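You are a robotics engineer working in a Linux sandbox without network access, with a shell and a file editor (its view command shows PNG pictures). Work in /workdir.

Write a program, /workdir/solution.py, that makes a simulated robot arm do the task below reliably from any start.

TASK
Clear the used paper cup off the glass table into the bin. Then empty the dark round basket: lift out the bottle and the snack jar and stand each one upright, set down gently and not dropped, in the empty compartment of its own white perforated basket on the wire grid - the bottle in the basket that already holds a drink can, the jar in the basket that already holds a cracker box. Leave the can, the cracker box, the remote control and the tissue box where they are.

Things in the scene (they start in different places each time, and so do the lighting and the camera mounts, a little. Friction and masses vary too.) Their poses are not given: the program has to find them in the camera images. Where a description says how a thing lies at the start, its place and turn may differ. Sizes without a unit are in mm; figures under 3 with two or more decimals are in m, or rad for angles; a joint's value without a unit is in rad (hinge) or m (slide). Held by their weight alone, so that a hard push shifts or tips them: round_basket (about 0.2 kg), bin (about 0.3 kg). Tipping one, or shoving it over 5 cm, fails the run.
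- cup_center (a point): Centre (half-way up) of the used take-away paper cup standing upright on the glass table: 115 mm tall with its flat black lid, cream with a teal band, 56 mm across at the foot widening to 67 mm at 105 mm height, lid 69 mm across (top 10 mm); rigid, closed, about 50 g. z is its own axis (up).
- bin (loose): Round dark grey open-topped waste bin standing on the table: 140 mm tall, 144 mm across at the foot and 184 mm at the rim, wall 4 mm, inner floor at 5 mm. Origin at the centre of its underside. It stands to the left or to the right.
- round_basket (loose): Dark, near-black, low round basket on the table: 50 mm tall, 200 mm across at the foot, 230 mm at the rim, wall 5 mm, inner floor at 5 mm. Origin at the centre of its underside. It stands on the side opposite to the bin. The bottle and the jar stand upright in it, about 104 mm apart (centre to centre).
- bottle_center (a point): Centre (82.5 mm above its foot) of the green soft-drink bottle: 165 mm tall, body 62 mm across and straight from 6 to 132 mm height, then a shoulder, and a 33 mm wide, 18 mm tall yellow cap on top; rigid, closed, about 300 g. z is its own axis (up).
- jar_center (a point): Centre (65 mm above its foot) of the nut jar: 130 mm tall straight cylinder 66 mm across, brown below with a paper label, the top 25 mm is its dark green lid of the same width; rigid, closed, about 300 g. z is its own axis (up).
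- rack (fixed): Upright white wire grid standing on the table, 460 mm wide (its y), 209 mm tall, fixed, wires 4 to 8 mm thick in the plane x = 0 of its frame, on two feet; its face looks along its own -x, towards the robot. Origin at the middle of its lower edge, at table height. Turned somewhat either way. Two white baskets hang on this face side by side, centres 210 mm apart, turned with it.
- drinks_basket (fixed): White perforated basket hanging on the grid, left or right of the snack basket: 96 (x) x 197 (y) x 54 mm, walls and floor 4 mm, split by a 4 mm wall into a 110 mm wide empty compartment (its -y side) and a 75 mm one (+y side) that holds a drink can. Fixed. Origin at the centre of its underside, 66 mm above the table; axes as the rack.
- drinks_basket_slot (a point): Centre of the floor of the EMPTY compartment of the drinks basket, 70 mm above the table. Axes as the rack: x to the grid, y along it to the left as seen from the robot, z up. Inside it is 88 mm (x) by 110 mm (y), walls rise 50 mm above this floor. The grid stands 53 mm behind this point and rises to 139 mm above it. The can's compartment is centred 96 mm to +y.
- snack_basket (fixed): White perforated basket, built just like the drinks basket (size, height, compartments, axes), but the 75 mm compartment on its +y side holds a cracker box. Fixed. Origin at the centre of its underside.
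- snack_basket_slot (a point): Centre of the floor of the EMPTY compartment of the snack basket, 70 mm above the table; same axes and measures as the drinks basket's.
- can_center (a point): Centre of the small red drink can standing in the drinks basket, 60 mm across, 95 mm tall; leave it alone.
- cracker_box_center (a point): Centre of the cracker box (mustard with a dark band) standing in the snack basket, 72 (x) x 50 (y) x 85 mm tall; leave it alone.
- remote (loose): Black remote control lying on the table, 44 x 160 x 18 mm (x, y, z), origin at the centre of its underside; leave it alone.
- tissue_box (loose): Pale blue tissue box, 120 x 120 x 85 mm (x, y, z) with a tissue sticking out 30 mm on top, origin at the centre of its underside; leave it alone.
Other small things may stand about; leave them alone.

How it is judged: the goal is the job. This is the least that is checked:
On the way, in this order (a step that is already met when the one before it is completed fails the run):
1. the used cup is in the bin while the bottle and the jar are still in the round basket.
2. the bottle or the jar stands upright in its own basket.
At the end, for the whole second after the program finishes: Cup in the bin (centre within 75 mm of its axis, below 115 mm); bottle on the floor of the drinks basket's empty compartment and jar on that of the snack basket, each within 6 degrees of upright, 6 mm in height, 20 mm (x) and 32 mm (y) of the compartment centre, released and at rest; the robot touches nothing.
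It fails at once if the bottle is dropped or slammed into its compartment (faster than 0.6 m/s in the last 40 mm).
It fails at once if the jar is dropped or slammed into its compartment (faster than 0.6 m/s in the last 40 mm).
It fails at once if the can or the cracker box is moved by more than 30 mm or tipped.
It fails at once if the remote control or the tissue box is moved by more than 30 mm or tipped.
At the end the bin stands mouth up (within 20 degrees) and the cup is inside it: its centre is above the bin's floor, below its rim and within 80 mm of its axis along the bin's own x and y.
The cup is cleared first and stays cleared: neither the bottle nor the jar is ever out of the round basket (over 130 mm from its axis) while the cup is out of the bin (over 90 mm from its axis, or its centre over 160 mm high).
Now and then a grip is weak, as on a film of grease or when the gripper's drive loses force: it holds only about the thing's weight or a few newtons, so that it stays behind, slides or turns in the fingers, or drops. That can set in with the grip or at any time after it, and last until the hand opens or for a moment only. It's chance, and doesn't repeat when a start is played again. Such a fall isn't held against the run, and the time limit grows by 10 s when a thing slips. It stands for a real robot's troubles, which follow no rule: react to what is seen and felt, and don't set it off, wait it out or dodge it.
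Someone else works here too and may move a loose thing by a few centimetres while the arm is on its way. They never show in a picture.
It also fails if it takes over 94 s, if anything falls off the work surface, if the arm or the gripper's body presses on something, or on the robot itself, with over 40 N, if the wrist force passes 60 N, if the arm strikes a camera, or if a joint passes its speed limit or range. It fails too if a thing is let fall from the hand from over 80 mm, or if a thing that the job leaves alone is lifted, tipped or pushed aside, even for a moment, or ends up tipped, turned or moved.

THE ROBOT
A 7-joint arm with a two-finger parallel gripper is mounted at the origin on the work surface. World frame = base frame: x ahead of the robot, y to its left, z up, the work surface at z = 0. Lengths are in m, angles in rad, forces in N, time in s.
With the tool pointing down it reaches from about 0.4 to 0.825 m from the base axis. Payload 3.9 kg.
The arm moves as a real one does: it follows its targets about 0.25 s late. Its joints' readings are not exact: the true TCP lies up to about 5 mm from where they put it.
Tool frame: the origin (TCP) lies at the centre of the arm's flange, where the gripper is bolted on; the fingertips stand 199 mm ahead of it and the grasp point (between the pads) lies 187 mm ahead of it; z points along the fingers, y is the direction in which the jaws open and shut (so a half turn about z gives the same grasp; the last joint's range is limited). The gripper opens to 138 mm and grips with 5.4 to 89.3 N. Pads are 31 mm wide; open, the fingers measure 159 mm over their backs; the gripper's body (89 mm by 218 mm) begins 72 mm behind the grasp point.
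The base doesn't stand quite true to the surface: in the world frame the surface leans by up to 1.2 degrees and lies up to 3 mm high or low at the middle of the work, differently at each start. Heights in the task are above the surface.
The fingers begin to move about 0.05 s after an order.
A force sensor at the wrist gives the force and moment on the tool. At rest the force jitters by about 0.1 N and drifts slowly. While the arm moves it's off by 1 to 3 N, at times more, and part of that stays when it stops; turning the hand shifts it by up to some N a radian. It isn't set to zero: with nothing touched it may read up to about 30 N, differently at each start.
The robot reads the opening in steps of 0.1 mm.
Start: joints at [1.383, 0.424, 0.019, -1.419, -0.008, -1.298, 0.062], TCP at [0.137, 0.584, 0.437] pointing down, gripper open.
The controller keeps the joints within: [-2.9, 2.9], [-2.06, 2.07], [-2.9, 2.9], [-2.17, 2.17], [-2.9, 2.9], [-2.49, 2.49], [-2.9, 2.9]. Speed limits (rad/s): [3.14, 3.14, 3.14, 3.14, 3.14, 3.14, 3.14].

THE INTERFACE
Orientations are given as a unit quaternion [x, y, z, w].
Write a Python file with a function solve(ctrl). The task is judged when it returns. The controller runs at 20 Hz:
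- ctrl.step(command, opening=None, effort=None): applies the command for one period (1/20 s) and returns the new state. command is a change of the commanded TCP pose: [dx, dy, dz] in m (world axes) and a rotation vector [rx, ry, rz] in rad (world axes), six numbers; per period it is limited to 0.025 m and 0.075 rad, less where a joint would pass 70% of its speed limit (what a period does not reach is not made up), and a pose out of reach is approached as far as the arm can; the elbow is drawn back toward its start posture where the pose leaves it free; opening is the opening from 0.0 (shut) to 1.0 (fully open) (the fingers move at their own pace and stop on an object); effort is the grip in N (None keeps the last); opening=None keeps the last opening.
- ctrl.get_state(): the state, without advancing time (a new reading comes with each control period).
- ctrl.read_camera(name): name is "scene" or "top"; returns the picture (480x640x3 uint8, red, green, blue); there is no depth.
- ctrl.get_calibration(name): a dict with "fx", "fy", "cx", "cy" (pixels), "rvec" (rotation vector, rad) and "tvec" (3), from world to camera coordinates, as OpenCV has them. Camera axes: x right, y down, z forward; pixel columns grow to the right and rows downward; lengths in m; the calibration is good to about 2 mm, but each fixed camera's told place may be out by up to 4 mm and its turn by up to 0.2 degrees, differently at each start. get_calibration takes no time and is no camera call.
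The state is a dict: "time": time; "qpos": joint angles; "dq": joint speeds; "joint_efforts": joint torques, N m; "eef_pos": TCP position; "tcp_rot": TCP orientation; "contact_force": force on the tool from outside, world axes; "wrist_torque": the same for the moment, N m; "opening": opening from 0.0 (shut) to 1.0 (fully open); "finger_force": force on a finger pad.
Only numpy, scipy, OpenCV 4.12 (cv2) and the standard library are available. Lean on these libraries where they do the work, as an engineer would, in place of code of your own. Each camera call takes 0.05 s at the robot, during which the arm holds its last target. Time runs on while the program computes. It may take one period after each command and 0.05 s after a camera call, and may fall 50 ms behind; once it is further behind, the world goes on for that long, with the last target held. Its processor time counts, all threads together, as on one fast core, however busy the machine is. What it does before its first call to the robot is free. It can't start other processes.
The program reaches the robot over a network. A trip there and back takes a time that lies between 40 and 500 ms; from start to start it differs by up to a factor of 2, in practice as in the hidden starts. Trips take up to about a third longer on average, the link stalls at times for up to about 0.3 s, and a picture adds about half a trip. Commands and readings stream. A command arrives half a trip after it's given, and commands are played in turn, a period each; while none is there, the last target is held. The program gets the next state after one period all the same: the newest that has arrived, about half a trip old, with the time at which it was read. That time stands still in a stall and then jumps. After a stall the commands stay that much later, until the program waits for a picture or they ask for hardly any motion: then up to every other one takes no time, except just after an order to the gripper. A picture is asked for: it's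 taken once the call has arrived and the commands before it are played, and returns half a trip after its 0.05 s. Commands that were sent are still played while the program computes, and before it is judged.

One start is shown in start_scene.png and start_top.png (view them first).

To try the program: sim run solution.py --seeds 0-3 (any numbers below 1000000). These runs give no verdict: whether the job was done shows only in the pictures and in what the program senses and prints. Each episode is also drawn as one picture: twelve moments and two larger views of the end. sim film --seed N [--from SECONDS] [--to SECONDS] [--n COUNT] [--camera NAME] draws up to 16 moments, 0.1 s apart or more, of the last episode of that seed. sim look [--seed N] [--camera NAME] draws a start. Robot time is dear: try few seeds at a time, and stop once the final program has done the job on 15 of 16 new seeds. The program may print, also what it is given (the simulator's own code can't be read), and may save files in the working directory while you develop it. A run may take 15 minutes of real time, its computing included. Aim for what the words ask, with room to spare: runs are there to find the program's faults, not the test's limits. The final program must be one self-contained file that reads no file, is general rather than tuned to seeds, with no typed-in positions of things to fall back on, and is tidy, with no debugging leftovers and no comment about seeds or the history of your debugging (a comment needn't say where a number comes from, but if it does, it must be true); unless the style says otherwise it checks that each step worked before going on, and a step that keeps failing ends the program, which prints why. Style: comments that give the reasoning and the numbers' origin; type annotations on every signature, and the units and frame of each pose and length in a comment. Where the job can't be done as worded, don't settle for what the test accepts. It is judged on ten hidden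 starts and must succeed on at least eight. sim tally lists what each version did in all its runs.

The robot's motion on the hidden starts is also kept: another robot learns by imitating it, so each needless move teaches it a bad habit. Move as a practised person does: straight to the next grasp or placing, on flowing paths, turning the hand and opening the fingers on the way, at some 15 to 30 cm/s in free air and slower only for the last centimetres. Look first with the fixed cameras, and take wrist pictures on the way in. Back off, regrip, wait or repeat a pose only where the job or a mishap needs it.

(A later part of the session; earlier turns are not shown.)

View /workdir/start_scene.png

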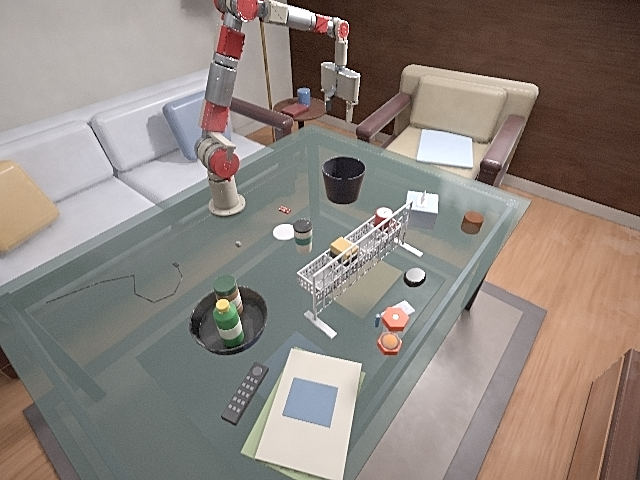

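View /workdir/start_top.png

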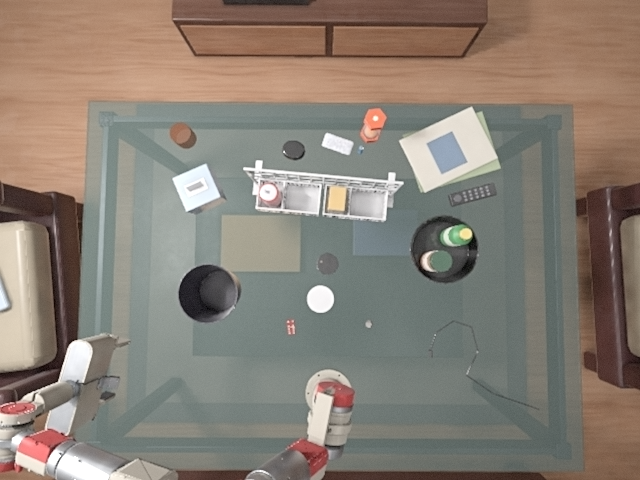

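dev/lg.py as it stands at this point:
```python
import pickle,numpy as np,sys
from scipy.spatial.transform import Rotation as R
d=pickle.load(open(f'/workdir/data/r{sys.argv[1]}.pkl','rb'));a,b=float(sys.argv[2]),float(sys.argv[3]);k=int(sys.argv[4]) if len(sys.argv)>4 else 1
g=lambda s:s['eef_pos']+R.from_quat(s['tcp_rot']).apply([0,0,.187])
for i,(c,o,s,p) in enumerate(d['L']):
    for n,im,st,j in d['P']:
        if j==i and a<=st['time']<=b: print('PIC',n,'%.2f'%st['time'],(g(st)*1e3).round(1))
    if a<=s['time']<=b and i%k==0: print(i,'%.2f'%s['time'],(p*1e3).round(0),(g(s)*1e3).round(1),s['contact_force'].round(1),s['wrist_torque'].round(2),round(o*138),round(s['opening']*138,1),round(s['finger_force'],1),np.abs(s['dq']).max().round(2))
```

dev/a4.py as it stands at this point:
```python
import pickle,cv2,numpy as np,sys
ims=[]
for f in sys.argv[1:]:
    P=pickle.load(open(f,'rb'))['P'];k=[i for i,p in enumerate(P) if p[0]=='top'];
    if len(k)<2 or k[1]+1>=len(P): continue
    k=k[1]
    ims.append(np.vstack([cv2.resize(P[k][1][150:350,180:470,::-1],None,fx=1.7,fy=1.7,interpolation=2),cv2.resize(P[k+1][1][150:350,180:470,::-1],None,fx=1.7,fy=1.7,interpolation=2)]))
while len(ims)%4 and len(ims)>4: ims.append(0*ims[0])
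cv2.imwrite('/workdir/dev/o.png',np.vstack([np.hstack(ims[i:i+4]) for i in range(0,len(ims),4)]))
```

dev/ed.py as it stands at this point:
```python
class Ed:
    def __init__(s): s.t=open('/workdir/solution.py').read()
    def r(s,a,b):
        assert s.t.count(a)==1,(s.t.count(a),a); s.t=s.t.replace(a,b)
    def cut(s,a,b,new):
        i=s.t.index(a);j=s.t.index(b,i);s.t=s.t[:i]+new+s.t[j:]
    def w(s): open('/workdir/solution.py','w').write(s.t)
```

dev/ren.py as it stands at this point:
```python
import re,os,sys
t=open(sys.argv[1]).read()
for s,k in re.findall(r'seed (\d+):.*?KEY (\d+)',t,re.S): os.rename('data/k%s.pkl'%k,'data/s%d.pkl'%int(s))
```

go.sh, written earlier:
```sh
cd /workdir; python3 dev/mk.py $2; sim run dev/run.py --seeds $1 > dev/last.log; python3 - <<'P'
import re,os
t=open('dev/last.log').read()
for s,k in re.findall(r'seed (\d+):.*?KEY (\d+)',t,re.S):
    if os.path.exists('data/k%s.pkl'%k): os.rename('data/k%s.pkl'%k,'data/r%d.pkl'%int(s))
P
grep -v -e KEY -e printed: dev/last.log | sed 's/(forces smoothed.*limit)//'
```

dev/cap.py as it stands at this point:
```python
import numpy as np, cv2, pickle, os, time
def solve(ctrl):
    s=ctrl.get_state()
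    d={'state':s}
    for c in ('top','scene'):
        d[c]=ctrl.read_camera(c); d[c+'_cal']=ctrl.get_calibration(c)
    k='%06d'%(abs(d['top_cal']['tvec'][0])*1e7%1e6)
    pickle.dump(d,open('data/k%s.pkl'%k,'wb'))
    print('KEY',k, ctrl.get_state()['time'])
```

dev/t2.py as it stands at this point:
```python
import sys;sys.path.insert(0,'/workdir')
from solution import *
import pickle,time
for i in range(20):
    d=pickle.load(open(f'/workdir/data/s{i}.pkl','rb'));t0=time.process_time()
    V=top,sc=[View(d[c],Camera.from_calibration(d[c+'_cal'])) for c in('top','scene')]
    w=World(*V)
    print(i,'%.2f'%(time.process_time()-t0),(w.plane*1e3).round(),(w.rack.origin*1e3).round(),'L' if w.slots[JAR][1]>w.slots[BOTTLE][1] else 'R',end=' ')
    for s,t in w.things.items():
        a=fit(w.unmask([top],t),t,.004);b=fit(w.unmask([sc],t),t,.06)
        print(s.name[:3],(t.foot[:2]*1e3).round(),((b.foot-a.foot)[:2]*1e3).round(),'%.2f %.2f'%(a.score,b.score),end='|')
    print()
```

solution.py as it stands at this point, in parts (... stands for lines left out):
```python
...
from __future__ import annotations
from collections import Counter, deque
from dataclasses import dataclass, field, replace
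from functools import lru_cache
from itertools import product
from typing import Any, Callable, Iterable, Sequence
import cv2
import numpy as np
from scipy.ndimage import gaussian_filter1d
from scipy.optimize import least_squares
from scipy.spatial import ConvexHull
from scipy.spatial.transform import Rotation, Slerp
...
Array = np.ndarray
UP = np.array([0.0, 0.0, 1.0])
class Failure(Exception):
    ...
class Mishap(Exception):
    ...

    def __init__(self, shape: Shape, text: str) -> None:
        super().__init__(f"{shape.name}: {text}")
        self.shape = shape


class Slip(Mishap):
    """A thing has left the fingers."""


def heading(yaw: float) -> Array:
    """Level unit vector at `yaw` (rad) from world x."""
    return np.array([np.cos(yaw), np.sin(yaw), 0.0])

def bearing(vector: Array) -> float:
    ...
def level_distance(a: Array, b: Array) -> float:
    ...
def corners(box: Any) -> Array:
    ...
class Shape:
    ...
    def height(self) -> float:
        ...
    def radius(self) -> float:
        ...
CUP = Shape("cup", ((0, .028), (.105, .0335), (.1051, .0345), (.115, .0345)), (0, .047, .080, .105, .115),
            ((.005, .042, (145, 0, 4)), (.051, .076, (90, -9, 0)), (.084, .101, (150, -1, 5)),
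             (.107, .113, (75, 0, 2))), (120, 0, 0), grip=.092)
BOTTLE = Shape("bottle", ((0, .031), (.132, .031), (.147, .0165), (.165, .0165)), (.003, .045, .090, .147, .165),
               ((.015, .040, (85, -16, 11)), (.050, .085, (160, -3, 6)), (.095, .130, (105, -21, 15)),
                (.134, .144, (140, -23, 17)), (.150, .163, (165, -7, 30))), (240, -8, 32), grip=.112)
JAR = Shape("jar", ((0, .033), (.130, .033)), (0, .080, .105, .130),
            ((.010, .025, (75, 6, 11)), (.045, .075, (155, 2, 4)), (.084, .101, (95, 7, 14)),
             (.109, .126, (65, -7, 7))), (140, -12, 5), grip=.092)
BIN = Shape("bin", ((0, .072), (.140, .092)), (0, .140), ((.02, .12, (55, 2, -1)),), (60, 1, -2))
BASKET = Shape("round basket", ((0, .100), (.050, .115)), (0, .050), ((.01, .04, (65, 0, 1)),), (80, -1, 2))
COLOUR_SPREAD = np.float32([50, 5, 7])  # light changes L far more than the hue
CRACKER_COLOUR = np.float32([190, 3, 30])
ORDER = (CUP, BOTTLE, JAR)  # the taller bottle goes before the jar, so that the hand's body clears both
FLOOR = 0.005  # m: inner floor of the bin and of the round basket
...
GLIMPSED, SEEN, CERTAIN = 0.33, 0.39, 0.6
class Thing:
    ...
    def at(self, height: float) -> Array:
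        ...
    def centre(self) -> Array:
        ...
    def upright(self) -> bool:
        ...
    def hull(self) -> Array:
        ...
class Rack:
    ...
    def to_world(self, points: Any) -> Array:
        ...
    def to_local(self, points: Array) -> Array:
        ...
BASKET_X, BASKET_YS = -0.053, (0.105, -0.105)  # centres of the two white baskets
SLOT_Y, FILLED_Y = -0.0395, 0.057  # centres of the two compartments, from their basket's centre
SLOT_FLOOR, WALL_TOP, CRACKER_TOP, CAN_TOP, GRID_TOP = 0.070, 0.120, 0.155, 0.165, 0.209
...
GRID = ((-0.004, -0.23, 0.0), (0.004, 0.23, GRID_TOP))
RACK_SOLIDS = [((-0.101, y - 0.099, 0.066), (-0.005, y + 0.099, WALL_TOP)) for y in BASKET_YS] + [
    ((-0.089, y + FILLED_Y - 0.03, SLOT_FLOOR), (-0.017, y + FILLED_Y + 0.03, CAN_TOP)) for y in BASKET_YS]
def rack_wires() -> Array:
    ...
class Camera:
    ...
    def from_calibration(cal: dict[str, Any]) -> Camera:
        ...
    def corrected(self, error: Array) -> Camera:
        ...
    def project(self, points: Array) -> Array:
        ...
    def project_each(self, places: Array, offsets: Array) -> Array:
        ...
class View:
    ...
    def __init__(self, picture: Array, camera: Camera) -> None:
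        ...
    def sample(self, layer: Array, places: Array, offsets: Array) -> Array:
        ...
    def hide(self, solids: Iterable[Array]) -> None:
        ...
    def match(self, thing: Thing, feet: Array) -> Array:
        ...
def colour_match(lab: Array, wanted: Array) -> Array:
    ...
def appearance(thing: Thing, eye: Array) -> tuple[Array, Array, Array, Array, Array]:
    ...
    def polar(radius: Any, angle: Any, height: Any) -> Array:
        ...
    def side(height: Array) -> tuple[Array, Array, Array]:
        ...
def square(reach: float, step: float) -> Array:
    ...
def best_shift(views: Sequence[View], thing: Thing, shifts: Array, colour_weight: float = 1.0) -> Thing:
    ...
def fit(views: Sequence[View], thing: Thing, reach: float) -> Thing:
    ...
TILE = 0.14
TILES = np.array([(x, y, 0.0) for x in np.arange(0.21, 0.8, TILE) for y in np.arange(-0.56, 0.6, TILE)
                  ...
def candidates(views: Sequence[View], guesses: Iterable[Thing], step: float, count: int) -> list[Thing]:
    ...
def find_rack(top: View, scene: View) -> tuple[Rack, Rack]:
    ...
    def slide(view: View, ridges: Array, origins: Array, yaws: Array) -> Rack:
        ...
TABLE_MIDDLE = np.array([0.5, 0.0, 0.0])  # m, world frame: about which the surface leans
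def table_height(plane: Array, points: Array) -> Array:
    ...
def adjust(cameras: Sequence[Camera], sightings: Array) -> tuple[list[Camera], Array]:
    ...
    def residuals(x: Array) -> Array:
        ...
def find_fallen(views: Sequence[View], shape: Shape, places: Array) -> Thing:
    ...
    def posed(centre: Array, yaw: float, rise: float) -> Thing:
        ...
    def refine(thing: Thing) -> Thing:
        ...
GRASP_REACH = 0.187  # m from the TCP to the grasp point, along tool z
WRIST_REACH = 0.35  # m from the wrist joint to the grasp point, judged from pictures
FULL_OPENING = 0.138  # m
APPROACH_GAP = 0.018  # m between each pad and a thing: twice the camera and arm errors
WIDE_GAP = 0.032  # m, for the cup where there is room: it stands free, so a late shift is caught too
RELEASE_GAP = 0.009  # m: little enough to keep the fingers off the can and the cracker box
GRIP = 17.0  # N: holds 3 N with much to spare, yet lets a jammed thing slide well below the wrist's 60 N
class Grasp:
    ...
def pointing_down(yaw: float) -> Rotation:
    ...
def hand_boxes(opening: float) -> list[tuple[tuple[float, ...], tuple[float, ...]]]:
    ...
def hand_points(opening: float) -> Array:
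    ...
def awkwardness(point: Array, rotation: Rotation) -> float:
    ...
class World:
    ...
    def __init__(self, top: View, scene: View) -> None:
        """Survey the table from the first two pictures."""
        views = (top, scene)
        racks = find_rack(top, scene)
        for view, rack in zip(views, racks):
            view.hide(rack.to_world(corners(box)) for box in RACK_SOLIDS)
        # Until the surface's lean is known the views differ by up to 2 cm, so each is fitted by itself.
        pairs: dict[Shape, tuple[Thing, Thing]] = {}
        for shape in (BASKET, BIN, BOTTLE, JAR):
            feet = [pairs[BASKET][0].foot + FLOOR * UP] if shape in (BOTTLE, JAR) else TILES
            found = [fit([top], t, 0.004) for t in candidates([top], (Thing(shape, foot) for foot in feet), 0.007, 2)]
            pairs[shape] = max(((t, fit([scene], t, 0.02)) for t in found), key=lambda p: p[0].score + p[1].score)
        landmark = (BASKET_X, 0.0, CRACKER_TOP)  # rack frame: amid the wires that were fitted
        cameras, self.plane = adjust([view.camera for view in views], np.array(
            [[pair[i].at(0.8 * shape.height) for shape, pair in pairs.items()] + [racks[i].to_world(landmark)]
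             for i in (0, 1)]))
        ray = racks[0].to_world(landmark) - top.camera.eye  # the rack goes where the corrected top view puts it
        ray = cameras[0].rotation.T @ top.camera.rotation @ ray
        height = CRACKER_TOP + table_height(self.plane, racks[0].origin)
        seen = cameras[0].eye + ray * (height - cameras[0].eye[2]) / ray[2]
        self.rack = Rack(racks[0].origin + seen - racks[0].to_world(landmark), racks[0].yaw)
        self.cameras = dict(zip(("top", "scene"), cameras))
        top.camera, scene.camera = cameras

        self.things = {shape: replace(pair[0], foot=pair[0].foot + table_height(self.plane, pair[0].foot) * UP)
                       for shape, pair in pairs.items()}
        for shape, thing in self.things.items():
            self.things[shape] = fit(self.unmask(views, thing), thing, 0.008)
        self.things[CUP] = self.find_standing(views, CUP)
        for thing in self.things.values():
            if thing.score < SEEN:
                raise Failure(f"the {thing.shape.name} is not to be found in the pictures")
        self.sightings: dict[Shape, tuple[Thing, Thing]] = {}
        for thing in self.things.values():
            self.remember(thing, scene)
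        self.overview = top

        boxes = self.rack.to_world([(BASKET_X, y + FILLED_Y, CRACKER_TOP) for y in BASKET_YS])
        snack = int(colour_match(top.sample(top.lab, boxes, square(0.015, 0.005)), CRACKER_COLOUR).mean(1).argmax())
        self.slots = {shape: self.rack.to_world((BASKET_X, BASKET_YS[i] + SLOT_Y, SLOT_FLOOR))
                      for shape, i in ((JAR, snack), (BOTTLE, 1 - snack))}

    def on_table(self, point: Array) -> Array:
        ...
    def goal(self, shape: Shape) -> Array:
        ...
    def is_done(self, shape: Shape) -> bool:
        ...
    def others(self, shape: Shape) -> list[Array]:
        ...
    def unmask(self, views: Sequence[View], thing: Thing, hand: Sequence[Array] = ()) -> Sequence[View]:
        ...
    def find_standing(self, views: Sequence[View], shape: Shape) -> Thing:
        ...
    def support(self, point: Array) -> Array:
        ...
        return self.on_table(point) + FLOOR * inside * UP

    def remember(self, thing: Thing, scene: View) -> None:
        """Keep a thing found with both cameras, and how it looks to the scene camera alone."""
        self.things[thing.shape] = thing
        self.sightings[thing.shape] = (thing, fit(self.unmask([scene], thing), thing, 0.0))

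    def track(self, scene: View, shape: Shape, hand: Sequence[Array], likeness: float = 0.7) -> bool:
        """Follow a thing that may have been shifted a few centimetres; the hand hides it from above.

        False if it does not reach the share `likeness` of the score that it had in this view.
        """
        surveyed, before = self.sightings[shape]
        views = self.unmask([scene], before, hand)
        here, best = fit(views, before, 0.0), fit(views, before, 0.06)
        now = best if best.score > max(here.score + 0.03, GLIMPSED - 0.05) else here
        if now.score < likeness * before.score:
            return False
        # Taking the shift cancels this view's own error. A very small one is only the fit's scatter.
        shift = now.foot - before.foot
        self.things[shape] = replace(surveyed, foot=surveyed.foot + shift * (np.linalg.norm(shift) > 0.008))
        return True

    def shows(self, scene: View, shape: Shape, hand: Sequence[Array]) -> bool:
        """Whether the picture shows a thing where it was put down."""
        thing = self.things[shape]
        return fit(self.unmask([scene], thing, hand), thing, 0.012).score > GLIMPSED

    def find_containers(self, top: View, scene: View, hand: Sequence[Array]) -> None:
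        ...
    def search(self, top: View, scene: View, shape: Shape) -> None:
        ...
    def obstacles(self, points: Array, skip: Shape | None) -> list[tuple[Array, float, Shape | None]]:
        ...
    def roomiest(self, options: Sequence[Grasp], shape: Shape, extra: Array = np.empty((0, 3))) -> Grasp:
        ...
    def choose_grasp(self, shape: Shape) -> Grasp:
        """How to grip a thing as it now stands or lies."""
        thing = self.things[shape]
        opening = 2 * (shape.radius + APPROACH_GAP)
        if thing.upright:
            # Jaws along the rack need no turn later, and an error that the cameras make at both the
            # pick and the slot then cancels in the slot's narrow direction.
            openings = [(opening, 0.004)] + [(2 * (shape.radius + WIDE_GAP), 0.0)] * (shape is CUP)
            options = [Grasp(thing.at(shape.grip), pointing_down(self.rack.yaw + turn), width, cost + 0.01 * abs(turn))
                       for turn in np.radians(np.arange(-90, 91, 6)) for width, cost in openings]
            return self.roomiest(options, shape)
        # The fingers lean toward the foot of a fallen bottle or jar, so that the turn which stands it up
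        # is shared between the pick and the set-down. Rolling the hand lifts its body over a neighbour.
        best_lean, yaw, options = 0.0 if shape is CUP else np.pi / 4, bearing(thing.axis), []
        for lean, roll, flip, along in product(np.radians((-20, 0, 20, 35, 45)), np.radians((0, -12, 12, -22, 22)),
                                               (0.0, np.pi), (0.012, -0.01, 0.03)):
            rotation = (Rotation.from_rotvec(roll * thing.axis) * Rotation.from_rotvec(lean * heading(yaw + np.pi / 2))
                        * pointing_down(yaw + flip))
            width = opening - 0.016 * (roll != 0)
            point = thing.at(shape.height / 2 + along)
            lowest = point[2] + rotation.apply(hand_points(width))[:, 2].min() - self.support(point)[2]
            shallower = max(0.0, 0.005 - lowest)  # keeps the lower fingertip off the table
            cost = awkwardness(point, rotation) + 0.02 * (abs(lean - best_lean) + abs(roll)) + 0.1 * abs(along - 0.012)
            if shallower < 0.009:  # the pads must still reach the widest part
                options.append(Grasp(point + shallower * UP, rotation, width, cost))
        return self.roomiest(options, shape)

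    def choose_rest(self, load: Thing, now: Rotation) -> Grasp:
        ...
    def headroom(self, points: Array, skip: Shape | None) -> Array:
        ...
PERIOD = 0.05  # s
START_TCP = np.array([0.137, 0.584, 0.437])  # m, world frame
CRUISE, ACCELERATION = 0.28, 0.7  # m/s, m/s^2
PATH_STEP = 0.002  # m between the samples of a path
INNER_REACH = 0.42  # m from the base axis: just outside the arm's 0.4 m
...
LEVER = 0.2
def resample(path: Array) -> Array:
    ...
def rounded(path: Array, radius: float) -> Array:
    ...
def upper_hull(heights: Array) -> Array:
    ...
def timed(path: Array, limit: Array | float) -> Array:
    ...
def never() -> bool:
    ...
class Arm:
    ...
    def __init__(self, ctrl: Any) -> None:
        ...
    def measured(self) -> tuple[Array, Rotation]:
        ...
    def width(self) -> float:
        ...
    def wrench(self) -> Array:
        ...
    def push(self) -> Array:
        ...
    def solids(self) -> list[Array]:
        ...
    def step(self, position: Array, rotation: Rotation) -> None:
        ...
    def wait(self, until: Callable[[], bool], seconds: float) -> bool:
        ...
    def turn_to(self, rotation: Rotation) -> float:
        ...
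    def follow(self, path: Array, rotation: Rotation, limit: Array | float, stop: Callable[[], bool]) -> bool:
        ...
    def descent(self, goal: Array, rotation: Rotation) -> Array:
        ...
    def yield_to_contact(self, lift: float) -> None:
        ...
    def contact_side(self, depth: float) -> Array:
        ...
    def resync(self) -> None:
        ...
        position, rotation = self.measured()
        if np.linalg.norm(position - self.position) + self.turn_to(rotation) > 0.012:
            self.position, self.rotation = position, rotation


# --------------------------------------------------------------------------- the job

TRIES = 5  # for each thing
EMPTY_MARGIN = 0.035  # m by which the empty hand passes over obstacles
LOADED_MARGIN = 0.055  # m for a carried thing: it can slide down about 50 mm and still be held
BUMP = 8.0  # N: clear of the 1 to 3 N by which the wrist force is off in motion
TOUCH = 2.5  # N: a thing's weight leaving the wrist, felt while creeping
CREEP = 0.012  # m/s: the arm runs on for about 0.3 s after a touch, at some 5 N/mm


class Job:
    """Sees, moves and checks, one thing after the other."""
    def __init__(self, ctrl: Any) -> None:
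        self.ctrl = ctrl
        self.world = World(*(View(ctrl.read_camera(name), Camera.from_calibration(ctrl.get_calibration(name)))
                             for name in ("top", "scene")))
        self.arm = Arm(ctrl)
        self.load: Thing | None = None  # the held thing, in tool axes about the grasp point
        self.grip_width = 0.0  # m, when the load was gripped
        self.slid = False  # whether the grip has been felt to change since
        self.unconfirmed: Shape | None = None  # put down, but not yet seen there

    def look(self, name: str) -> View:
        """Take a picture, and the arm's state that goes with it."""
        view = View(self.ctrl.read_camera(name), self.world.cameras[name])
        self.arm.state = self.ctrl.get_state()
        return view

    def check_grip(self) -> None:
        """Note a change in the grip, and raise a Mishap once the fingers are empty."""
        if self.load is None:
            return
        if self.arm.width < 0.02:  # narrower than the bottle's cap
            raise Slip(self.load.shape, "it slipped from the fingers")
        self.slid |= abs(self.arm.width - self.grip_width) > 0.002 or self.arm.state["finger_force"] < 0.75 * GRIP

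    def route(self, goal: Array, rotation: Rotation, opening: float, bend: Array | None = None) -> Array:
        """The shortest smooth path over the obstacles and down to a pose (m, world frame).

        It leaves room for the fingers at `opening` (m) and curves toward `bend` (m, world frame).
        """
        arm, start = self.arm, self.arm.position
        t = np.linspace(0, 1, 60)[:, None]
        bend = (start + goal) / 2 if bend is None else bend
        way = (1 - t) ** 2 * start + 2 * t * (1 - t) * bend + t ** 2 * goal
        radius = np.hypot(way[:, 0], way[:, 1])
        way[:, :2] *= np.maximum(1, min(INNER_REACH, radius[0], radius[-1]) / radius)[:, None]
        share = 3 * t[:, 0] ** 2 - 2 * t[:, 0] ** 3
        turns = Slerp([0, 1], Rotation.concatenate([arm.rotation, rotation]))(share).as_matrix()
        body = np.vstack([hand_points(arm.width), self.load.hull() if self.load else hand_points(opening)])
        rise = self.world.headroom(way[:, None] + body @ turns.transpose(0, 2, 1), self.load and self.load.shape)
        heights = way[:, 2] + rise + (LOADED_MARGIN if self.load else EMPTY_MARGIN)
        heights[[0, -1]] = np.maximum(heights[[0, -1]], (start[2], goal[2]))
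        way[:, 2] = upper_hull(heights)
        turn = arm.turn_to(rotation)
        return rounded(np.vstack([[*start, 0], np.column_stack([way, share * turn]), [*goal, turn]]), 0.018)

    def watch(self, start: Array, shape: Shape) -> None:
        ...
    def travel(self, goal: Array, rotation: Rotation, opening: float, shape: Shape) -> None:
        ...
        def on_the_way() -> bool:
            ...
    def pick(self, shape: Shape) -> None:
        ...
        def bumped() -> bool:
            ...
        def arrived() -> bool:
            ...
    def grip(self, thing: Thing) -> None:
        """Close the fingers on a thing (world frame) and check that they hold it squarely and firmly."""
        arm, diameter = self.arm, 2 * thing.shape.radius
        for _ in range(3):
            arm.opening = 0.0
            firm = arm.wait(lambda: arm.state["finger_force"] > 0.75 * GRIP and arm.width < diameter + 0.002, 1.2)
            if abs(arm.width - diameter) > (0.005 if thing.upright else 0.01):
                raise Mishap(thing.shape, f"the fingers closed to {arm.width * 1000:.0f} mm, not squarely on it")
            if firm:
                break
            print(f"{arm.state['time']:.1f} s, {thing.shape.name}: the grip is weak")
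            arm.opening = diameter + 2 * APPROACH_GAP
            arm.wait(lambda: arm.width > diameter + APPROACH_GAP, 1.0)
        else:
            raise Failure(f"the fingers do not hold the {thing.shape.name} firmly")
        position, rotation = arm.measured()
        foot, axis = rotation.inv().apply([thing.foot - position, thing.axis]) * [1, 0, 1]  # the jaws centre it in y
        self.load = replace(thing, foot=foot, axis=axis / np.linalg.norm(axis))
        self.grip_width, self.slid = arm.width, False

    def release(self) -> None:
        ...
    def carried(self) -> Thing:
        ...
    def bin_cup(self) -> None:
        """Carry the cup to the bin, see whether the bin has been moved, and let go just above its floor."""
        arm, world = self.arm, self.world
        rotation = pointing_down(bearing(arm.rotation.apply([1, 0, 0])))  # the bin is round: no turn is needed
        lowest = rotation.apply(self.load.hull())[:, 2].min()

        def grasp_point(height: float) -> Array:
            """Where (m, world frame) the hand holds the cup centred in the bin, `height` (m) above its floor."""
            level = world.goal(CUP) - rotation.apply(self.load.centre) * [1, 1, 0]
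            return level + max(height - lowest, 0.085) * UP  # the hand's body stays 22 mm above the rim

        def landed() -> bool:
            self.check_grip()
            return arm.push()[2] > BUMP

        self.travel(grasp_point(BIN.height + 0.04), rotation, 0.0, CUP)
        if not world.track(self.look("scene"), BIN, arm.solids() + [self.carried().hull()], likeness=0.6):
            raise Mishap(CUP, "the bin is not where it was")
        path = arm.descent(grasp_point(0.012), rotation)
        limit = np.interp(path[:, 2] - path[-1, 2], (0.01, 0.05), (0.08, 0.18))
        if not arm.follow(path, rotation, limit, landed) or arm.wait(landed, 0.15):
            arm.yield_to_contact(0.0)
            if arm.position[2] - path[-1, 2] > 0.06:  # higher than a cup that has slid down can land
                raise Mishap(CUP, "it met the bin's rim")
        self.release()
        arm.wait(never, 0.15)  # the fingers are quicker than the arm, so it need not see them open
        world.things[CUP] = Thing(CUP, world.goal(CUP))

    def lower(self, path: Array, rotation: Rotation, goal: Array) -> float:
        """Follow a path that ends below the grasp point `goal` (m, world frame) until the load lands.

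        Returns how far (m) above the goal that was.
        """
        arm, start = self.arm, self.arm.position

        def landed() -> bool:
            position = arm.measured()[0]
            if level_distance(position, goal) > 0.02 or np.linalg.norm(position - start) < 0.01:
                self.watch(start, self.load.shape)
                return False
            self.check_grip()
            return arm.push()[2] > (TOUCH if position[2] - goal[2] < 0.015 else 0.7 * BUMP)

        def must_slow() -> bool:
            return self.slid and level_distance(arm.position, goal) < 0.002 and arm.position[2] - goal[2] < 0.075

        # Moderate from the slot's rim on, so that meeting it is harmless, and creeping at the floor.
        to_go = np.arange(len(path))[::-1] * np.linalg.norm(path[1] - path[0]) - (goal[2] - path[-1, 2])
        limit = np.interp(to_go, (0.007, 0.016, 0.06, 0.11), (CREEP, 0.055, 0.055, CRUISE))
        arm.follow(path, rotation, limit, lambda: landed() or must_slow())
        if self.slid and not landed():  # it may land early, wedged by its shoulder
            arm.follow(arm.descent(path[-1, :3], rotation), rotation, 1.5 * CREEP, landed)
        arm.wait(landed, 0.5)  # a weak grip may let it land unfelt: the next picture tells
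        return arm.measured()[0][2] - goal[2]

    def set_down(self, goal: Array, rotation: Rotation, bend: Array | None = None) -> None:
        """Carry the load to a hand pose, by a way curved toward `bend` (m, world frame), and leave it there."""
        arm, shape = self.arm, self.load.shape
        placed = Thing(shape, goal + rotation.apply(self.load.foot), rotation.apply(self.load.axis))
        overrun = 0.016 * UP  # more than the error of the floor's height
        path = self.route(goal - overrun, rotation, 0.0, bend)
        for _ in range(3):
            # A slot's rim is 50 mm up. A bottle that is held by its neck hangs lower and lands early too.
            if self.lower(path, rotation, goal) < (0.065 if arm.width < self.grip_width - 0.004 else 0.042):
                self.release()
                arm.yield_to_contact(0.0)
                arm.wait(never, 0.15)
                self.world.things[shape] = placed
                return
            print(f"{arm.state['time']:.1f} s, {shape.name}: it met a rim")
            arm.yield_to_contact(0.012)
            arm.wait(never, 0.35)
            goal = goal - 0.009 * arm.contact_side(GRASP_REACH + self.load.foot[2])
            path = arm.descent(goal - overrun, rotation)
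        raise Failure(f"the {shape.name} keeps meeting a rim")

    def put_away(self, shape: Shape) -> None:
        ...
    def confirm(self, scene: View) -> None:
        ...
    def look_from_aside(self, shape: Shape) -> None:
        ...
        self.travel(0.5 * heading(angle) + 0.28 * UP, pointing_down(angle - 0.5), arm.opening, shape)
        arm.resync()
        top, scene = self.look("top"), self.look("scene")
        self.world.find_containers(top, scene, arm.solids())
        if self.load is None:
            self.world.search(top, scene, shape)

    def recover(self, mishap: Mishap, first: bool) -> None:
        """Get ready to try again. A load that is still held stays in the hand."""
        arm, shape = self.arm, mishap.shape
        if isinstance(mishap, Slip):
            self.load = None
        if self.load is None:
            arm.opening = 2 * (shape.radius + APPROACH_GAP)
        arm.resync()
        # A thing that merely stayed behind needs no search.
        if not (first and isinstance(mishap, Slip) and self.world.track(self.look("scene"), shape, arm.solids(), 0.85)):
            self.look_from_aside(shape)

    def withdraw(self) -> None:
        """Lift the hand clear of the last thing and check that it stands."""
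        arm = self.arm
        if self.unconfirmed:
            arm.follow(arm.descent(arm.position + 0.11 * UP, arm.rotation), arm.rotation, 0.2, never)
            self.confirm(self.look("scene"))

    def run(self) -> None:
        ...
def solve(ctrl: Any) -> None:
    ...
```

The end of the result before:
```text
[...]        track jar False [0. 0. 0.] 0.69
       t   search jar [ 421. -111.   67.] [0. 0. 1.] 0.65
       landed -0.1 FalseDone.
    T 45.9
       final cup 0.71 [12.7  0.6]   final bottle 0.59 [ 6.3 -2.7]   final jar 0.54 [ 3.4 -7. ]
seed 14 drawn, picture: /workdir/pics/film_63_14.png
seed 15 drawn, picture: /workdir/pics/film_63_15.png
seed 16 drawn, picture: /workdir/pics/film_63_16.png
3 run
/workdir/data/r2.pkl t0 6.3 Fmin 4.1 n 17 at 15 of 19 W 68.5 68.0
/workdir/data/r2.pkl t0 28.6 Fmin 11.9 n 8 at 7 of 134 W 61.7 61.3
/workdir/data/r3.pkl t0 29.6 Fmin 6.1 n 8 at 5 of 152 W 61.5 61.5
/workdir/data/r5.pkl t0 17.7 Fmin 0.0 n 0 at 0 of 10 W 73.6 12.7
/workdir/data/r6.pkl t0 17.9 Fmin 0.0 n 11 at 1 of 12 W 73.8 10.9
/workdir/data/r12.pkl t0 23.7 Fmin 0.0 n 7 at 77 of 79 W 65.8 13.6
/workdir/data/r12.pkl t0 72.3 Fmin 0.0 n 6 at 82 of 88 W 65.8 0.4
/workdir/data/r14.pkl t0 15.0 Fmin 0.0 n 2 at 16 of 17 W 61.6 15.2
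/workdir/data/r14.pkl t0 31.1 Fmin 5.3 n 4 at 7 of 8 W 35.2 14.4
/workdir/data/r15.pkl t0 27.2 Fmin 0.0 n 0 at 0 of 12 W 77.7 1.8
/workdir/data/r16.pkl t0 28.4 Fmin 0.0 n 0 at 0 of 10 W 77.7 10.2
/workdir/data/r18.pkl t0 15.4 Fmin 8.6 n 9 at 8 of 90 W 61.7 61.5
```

```bash
cd /workdir; python3 dev/lg.py 14 14.8 17.2; cp data/r14.pkl data/drop/b14.pkl; python3 dev/a4.py data/r14.pkl data/r12.pkl
```

View /workdir/dev/o.png

```text
256 14.80 [ 559. -307.  120.] [ 558.5 -306.6  121.2] [ 8.4  7.  -4.3] [-0.16  0.05 -0.21] 0 90.5 0.0 0.04
257 14.86 [ 559. -307.  120.] [ 558.5 -306.6  120.8] [ 8.7  6.9 -3.9] [-0.13  0.07 -0.22] 0 77.0 0.0 0.04
258 14.91 [ 559. -307.  120.] [ 558.5 -306.6  120.5] [ 8.4  9.4 -3.9] [-0.59  0.05 -0.22] 0 64.1 2.9 0.15
259 14.96 [ 559. -307.  120.] [ 558.4 -306.9  120.4] [ 8.4  6.2 -2.5] [-0.05  0.01 -0.2 ] 0 61.6 17.0 0.04
260 15.01 [ 559. -307.  120.] [ 558.5 -306.9  120.4] [ 8.3  6.6 -0.2] [-0.08  0.09 -0.21] 0 61.6 17.0 0.04
261 15.05 [ 559. -307.  121.] [ 558.5 -306.9  120.4] [8.1 6.5 0.9] [-0.05  0.1  -0.21] 0 61.6 17.0 0.04
262 15.11 [ 559. -307.  123.] [ 558.5 -307.   120.3] [8.7 6.6 0. ] [-0.25  0.11 -0.2 ] 0 61.5 16.9 0.18
263 15.15 [ 559. -307.  128.] [ 558.7 -307.   119.4] [ 9.4  6.6 -2.2] [-0.32  0.06 -0.22] 0 61.3 17.0 0.05
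264 15.20 [ 559. -307.  134.] [ 558.3 -306.8  118.9] [ 8.4  6.5 -4.2] [-0.36  0.02 -0.19] 0 61.3 17.0 0.04
265 15.25 [ 559. -307.  141.] [ 558.4 -306.7  118.9] [ 8.5  6.8 -2.2] [-0.34  0.07 -0.23] 0 61.3 17.0 0.04
266 15.31 [ 559. -307.  151.] [ 558.4 -306.7  118.7] [ 8.5  6.9 -2.6] [-0.33  0.08 -0.2 ] 0 61.3 17.0 0.03
267 15.33 [ 559. -307.  162.] [ 558.5 -306.8  118.7] [ 8.8  6.6 -2.5] [-0.33  0.08 -0.21] 0 61.3 17.0 0.03
268 15.41 [ 559. -307.  175.] [ 557.8 -306.4  118.7] [10.4  5.2 -4.4] [-0.5  -0.21 -0.2 ] 0 61.3 17.0 0.09
269 15.45 [ 559. -307.  189.] [ 555.9 -305.2  119.3] [ 9.1  6.3 -6.2] [-0.35 -0.03 -0.21] 0 61.3 17.0 0.21
270 15.51 [ 559. -306.  203.] [ 553.1 -303.4  122.5] [ 8.2  6.7 -6.9] [-0.23  0.11 -0.2 ] 0 61.3 17.0 0.28
271 15.56 [ 559. -306.  217.] [ 552.7 -303.1  128.8] [ 8.5  6.4 -6.8] [-0.19  0.12 -0.21] 0 61.3 17.0 0.27
272 15.61 [ 558. -305.  231.] [ 554.1 -303.5  137.7] [ 8.2  8.6 -5.3] [-0.03  0.05 -0.21] 0 61.3 17.0 0.32
273 15.66 [ 558. -303.  245.] [ 555.4 -304.   147.7] [ 8.6  8.9 -5.2] [-0.07  0.08 -0.21] 0 60.9 16.9 0.37
274 15.70 [ 558. -301.  258.] [ 555.8 -303.6  158. ] [8.4 8.7 2.8] [ 0.31 -0.01 -0.22] 0 48.3 5.5 0.59
275 15.76 [ 558. -300.  270.] [ 556.5 -303.   173. ] [ 7.2  8.3 -4.4] [-0.23  0.1  -0.21] 0 32.7 17.0 0.41
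276 15.81 [ 557. -298.  280.] [ 558.1 -302.1  183.1] [ 8.1  9.6 -7.5] [-0.12  0.   -0.22] 0 32.0 16.9 0.41
277 15.85 [ 557. -295.  288.] [ 558.4 -301.2  193.1] [ 9.4  7.1 -6.1] [-0.17  0.02 -0.21] 0 15.2 0.0 0.53
278 15.91 [ 556. -292.  294.] [ 558.7 -300.5  209. ] [ 8.8  7.3 -4.3] [-0.16  0.04 -0.21] 98 4.4 0.0 0.55
279 15.96 [ 556. -292.  294.] [ 558.8 -299.9  222.4] [ 8.3  7.1 -3.7] [-0.17  0.03 -0.21] 98 1.5 0.0 0.56
280 15.99 [ 556. -292.  294.] [ 558.6 -299.4  231.1] [ 7.8  7.4 -4. ] [-0.14  0.05 -0.21] 98 0.8 0.0 0.54
281 16.06 [ 556. -292.  294.] [ 558.  -298.2  247.7] [ 7.7  6.8 -3.5] [-0.17  0.05 -0.21] 98 0.4 0.0 0.49
282 16.11 [ 556. -292.  294.] [ 557.3 -297.2  258.9] [ 8.4  6.5 -3.2] [-0.15  0.06 -0.21] 98 1.5 0.0 0.43
283 16.16 [ 556. -292.  294.] [ 556.5 -296.2  268.6] [ 8.1  6.7 -2.6] [-0.13  0.07 -0.22] 98 9.7 0.0 0.34
284 16.20 [ 556. -292.  294.] [ 555.9 -295.4  275. ] [ 8.7  7.6 -3. ] [-0.15  0.06 -0.21] 98 19.4 0.0 0.27
285 16.25 [ 556. -292.  294.] [ 555.5 -294.4  280.6] [ 7.6  7.  -2.8] [-0.14  0.08 -0.22] 98 32.3 0.0 0.19
286 16.30 [ 556. -292.  294.] [ 555.3 -293.5  284.6] [ 8.6  7.7 -3.9] [-0.15  0.07 -0.21] 98 45.5 0.0 0.13
287 16.35 [ 556. -292.  294.] [ 555.4 -292.7  287.4] [ 9.   7.3 -3.6] [-0.14  0.06 -0.21] 98 59.1 0.0 0.09
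288 16.40 [ 556. -292.  294.] [ 555.5 -292.1  289.4] [ 8.6  6.9 -4.1] [-0.15  0.07 -0.22] 98 72.8 0.0 0.06
PIC scene 16.73 [ 556.3 -290.7  293.8]
289 16.77 [ 556. -292.  294.] [ 556.3 -290.9  294. ] [ 8.6  7.3 -3.7] [-0.15  0.07 -0.21] 98 98.0 0.0 0.01
290 16.82 [ 556. -292.  293.] [ 556.2 -291.1  294.2] [ 8.3  7.1 -3.7] [-0.14  0.06 -0.21] 98 98.0 0.0 0.01
291 16.88 [ 557. -292.  291.] [ 556.1 -291.3  294.3] [ 8.5  6.8 -3.6] [-0.13  0.06 -0.22] 98 98.0 0.0 0.01
292 16.93 [ 557. -293.  287.] [ 556.  -291.5  294.4] [ 8.8  6.9 -3.5] [-0.14  0.06 -0.2 ] 98 98.0 0.0 0.01
293 16.97 [ 557. -294.  282.] [ 555.9 -291.7  294.5] [ 8.7  7.  -3.6] [-0.13  0.07 -0.23] 98 98.0 0.0 0.01
294 17.00 [ 557. -296.  275.] [ 555.9 -291.9  294.5] [ 8.7  7.  -3.7] [-0.14  0.06 -0.22] 98 98.0 0.0 0.01
295 17.07 [ 557. -297.  266.] [ 555.7 -292.3  294.5] [ 8.8  7.2 -3.7] [-0.15  0.07 -0.22] 98 98.0 0.0 0.01
296 17.12 [ 558. -300.  256.] [ 555.7 -292.6  294.4] [ 8.   7.2 -3.6] [-0.13  0.11 -0.23] 98 98.0 0.0 0.03
297 17.18 [ 558. -302.  244.] [ 556.5 -293.1  294.5] [ 8.3  7.5 -3.5] [-0.13  0.1  -0.21] 98 98.0 0.0 0.09
```

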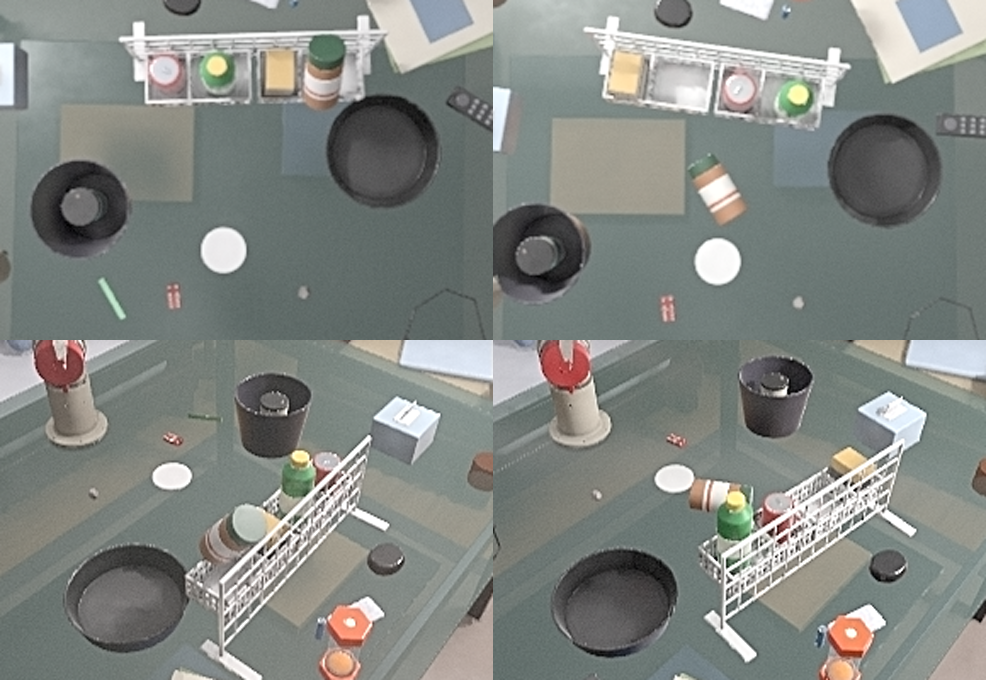

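```bash
cd /workdir/dev; python3 - <<'E'
from ed import *
e=Ed()
e.r('''    """A thing has left the fingers."""''','''    """The fingers have closed in: a thing has left them, or all but."""''')
e.cut("    def check_grip(","    def route(",'''    def check_grip(self) -> None:
        """Note a weakening of the grip, and raise a Slip once the fingers close in."""
        if self.load is None:
            return
        if self.arm.width < self.grip_width - 0.008:
            raise Slip(self.load.shape, "it slipped in the fingers")
        self.slid |= self.arm.state["finger_force"] < FIRM

''')
e.r('''arm.state["finger_force"] > 0.75 * GRIP''','''arm.state["finger_force"] > FIRM''')
e.r('''BUMP = 8.0''','''FIRM = 0.75 * GRIP  # N on a pad: a sound grip reads within about 1 N of the order
BUMP = 8.0''')
e.r("self.slid = False  # whether the grip has been felt to change since","self.slid = False  # whether the load may have slid down since")
e.r('''            # A slot's rim is 50 mm up. A bottle that is held by its neck hangs lower and lands early too.
            if self.lower(path, rotation, goal) < (0.065 if arm.width < self.grip_width - 0.004 else 0.042):''','''            if self.lower(path, rotation, goal) < 0.042:  # a slot's rim is 50 mm up; short of that, it slid''')
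e.r("  # it may land early, wedged by its shoulder","  # it may land early: creep all the way")
e.r("TRIES = 5  # for each thing","TRIES = 6  # grasps of one thing (a fallen one takes up to three), and mishaps in all")
e.cut("    def recover(","    def withdraw",'''    def recover(self, mishap: Mishap) -> None:
        """Get ready to try again. A load that is still held stays in the hand."""
        arm, shape = self.arm, mishap.shape
        thing = self.world.things[shape]
        arm.resync()
        if isinstance(mishap, Slip):
            if arm.width > 0.02 and shape is BOTTLE and thing.upright:
                # Caught by its neck or cap, 32 to 65 mm higher up: it can still be carried.
                self.load = replace(self.load, foot=self.load.at(NECK_SLIDE - self.load.foot[2] - BOTTLE.grip).copy())
                self.grip_width, self.slid = arm.width, True
                return
            self.load = None
        if self.load is None:
            arm.opening = 2 * (shape.radius + APPROACH_GAP)
        # A thing that stayed behind needs no search: the picture before the next grasp checks it.
        if not (isinstance(mishap, Slip) and thing.upright and level_distance(arm.position, thing.foot) < 0.08):
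            self.look_from_aside(shape)

'''.replace("self.load.at(NECK_SLIDE - self.load.foot[2] - BOTTLE.grip).copy()","np.append(self.load.foot[:2], BOTTLE.grip + 0.043)"))
e.cut("    def run(","def solve(",'''    def pending(self) -> Shape | None:
        """The thing to work on next, if any."""
        return self.load.shape if self.load else next((s for s in ORDER if not self.world.is_done(s)), None)

    def run(self) -> None:
        """Put the three things away in order, recovering from mishaps on the way."""
        tries: Counter[Shape] = Counter()
        mishap: Mishap | None = None
        for _ in range(TRIES):
            try:
                if mishap:
                    self.recover(mishap)
                while shape := self.pending():
                    tries[shape] += 1
                    if tries[shape] > TRIES:
                        raise Failure(f"the {shape.name} was not put away in {TRIES} tries")
                    self.put_away(shape)
                self.withdraw()
                return
            except Mishap as caught:
                mishap = caught
                print(f"{self.arm.state['time']:.1f} s, {mishap}")
        raise Failure(f"{TRIES} mishaps, the last with the {mishap}")


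''')
e.r("hand: Sequence[Array], likeness: float = 0.7) -> bool:","hand: Sequence[Array]) -> bool:")
e.r("False if it does not reach the share `likeness` of the score that it had in this view.","False if it matches much worse than it did in this view, where it may always have been half hidden.")
e.r("now.score < likeness * before.score","now.score < 0.7 * before.score")
e.r(", likeness=0.6)",")")
e.r('''            if thing.score < SEEN:
                raise Failure(f"the {thing.shape.name}''','''            if thing.score < GLIMPSED:
                raise Failure(f"the {thing.shape.name}''')
e.cut("            openings = [(opening","            return self.roomiest(options, shape)",'''            openings = [(opening, 0.004)] + [(2 * (shape.radius + WIDE_GAP), 0.0)] * (shape is CUP)
            options = [Grasp(thing.at(shape.grip + higher), pointing_down(self.rack.yaw + turn), width,
                             cost + 0.01 * abs(turn) + 0.7 * higher)
                       for turn, higher, (width, cost) in product(np.radians(np.arange(-90, 91, 6)), (0, 0.008), openings)]
''')
e.w()
E
cat > rim.py <<'E'
_wi=World.__init__
def _w(self,*a):
    _wi(self,*a);d=(.013 if self.slots[JAR][1]>self.slots[BOTTLE][1] else -.02)*heading(self.rack.yaw);print('shift',d.round(3))
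    self.slots={k:v+d for k,v in self.slots.items()};self.rack=Rack(self.rack.origin+d,self.rack.yaw)
World.__init__=_w
_cs=Arm.contact_side
def _c(self,d):
    r=_cs(self,d);print(' side',r.round(2),end='');return r
Arm.contact_side=_c
E
cd ..; bash dev/go.sh 7,12 dev/rim.py; sim run dev/cap.py --seeds 100-139 > dev/cap.log; python3 dev/ren.py dev/cap.log
cat > dev/t3.py <<'E'
import sys;sys.path.insert(0,'/workdir')
from solution import *
import pickle,time
T=[];A=[]
for i in range(100,140):
    d=pickle.load(open(f'/workdir/data/s{i}.pkl','rb'))
    w=World(*[View(d[c],Camera.from_calibration(d[c+'_cal'])) for c in('top','scene')])
    o=[]
    for sh in ORDER:
        t=time.process_time();g=w.choose_grasp(sh);t=time.process_time()-t;o.append('%s %d %d %d'%(sh.name[0],np.degrees(bearing(g.rotation.apply([1,0,0]))-w.rack.yaw),g.opening*1e3,(g.point[2]-w.things[sh].foot[2])*1e3))
        if sh is BOTTLE: keep=w.things[sh];w.things[sh]=Thing(sh,w.goal(sh))
    w.things[BOTTLE]=keep
    print(i,[round(t.score,2) for t in w.things.values()],[round(s[1].score,2) for s in w.sightings.values()],'bj %.0f'%(1e3*level_distance(w.things[BOTTLE].foot,w.things[JAR].foot)),o,round(t,3))
    im=d['top'][...,::-1].copy();c=w.cameras['top']
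    for t in w.things.values():
        u=c.project(t.at(t.shape.height));cv2.circle(im,tuple(np.int32(u.round())),2,(255,0,255),-1)
    for sh,col in((BOTTLE,(0,200,0)),(JAR,(0,100,200))): cv2.circle(im,tuple(np.int32(c.project(w.slots[sh]).round())),5,col,-1)
    T.append(im[150:335,160:490])
cv2.imwrite('/workdir/dev/o.png',np.vstack([np.hstack(T[k:k+5]) for k in range(0,40,5)]))
E
python3 dev/t3.py
```

View /workdir/dev/o.png

```text
seed 7: ran (36.79 s, 0.41 s of it while the program computed)
  peaks : {'wrist_N': 23.54, 'joint_speed': 0.22}
    shift [-0.02   0.003 -0.   ]
       track bin True [-3.  7.  0.] 0.73
       landed 8.5 False   landed 52.0 False28.1 s, jar: it met a rim
     side [-0.95  0.31  0.  ]   landed 45.9 False29.5 s, jar: it met a rim
     side [-0.87  0.5   0.  ]   landed 38.4 FalseDone.
    T 32.4
       final cup 0.7 [1.9 1. ]   final bottle 0.57 [13.2 -2.8]   final jar 0.56 [39.8 -9.7]
seed 12: ran (36.42 s, 0.5 s of it while the program computed)
  peaks : {'wrist_N': 37.14, 'joint_speed': 0.23}
    shift [ 0.013 -0.002  0.   ]
       track bin True [-9.  3.  0.] 0.68
       landed 51.2 False18.6 s, bottle: it met a rim
     side [ 0.8 -0.6  0. ]   landed 0.4 False   landed 49.4 False28.7 s, jar: it met a rim
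     side [ 0.94 -0.34  0.  ]   landed 4.4 FalseDone.
    T 32.5
       final cup 0.56 [6.8 4.2]   final bottle 0.58 [-1.4  5.2]   final jar 0.6 [-5.5  1.3]
seed 7 drawn, picture: /workdir/pics/film_65_7.png
seed 12 drawn, picture: /workdir/pics/film_65_12.png
2 run
100 [0.51, 0.69, 0.57, 0.53, 0.66] [0.45, 0.73, 0.6, 0.51, 0.67] bj 102 ['c 0 133 92', 'b 0 98 112', 'j 0 102 92'] 0.003
101 [0.55, 0.68, 0.65, 0.7, 0.67] [0.5, 0.71, 0.64, 0.71, 0.65] bj 105 ['c 0 133 92', 'b -24 98 112', 'j 0 102 92'] 0.002
102 [0.45, 0.72, 0.52, 0.53, 0.67] [0.36, 0.71, 0.51, 0.58, 0.66] bj 107 ['c 0 133 92', 'b 0 98 112', 'j 0 102 92'] 0.002
103 [0.55, 0.7, 0.62, 0.61, 0.64] [0.53, 0.71, 0.61, 0.58, 0.6] bj 104 ['c 0 133 92', 'b 0 98 112', 'j 0 102 92'] 0.002
104 [0.46, 0.72, 0.6, 0.57, 0.69] [0.34, 0.73, 0.59, 0.65, 0.65] bj 106 ['c 0 133 92', 'b 0 98 112', 'j 0 102 92'] 0.002
Traceback (most recent call last):
  File "/workdir/dev/t3.py", line 7, in <module>
    w=World(*[View(d[c],Camera.from_calibration(d[c+'_cal'])) for c in('top','scene')])
  File "/workdir/solution.py", line 513, in __init__
    raise Failure(f"the {thing.shape.name} is not to be found in the pictures")
solution.Failure: the bottle is not to be found in the pictures
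```

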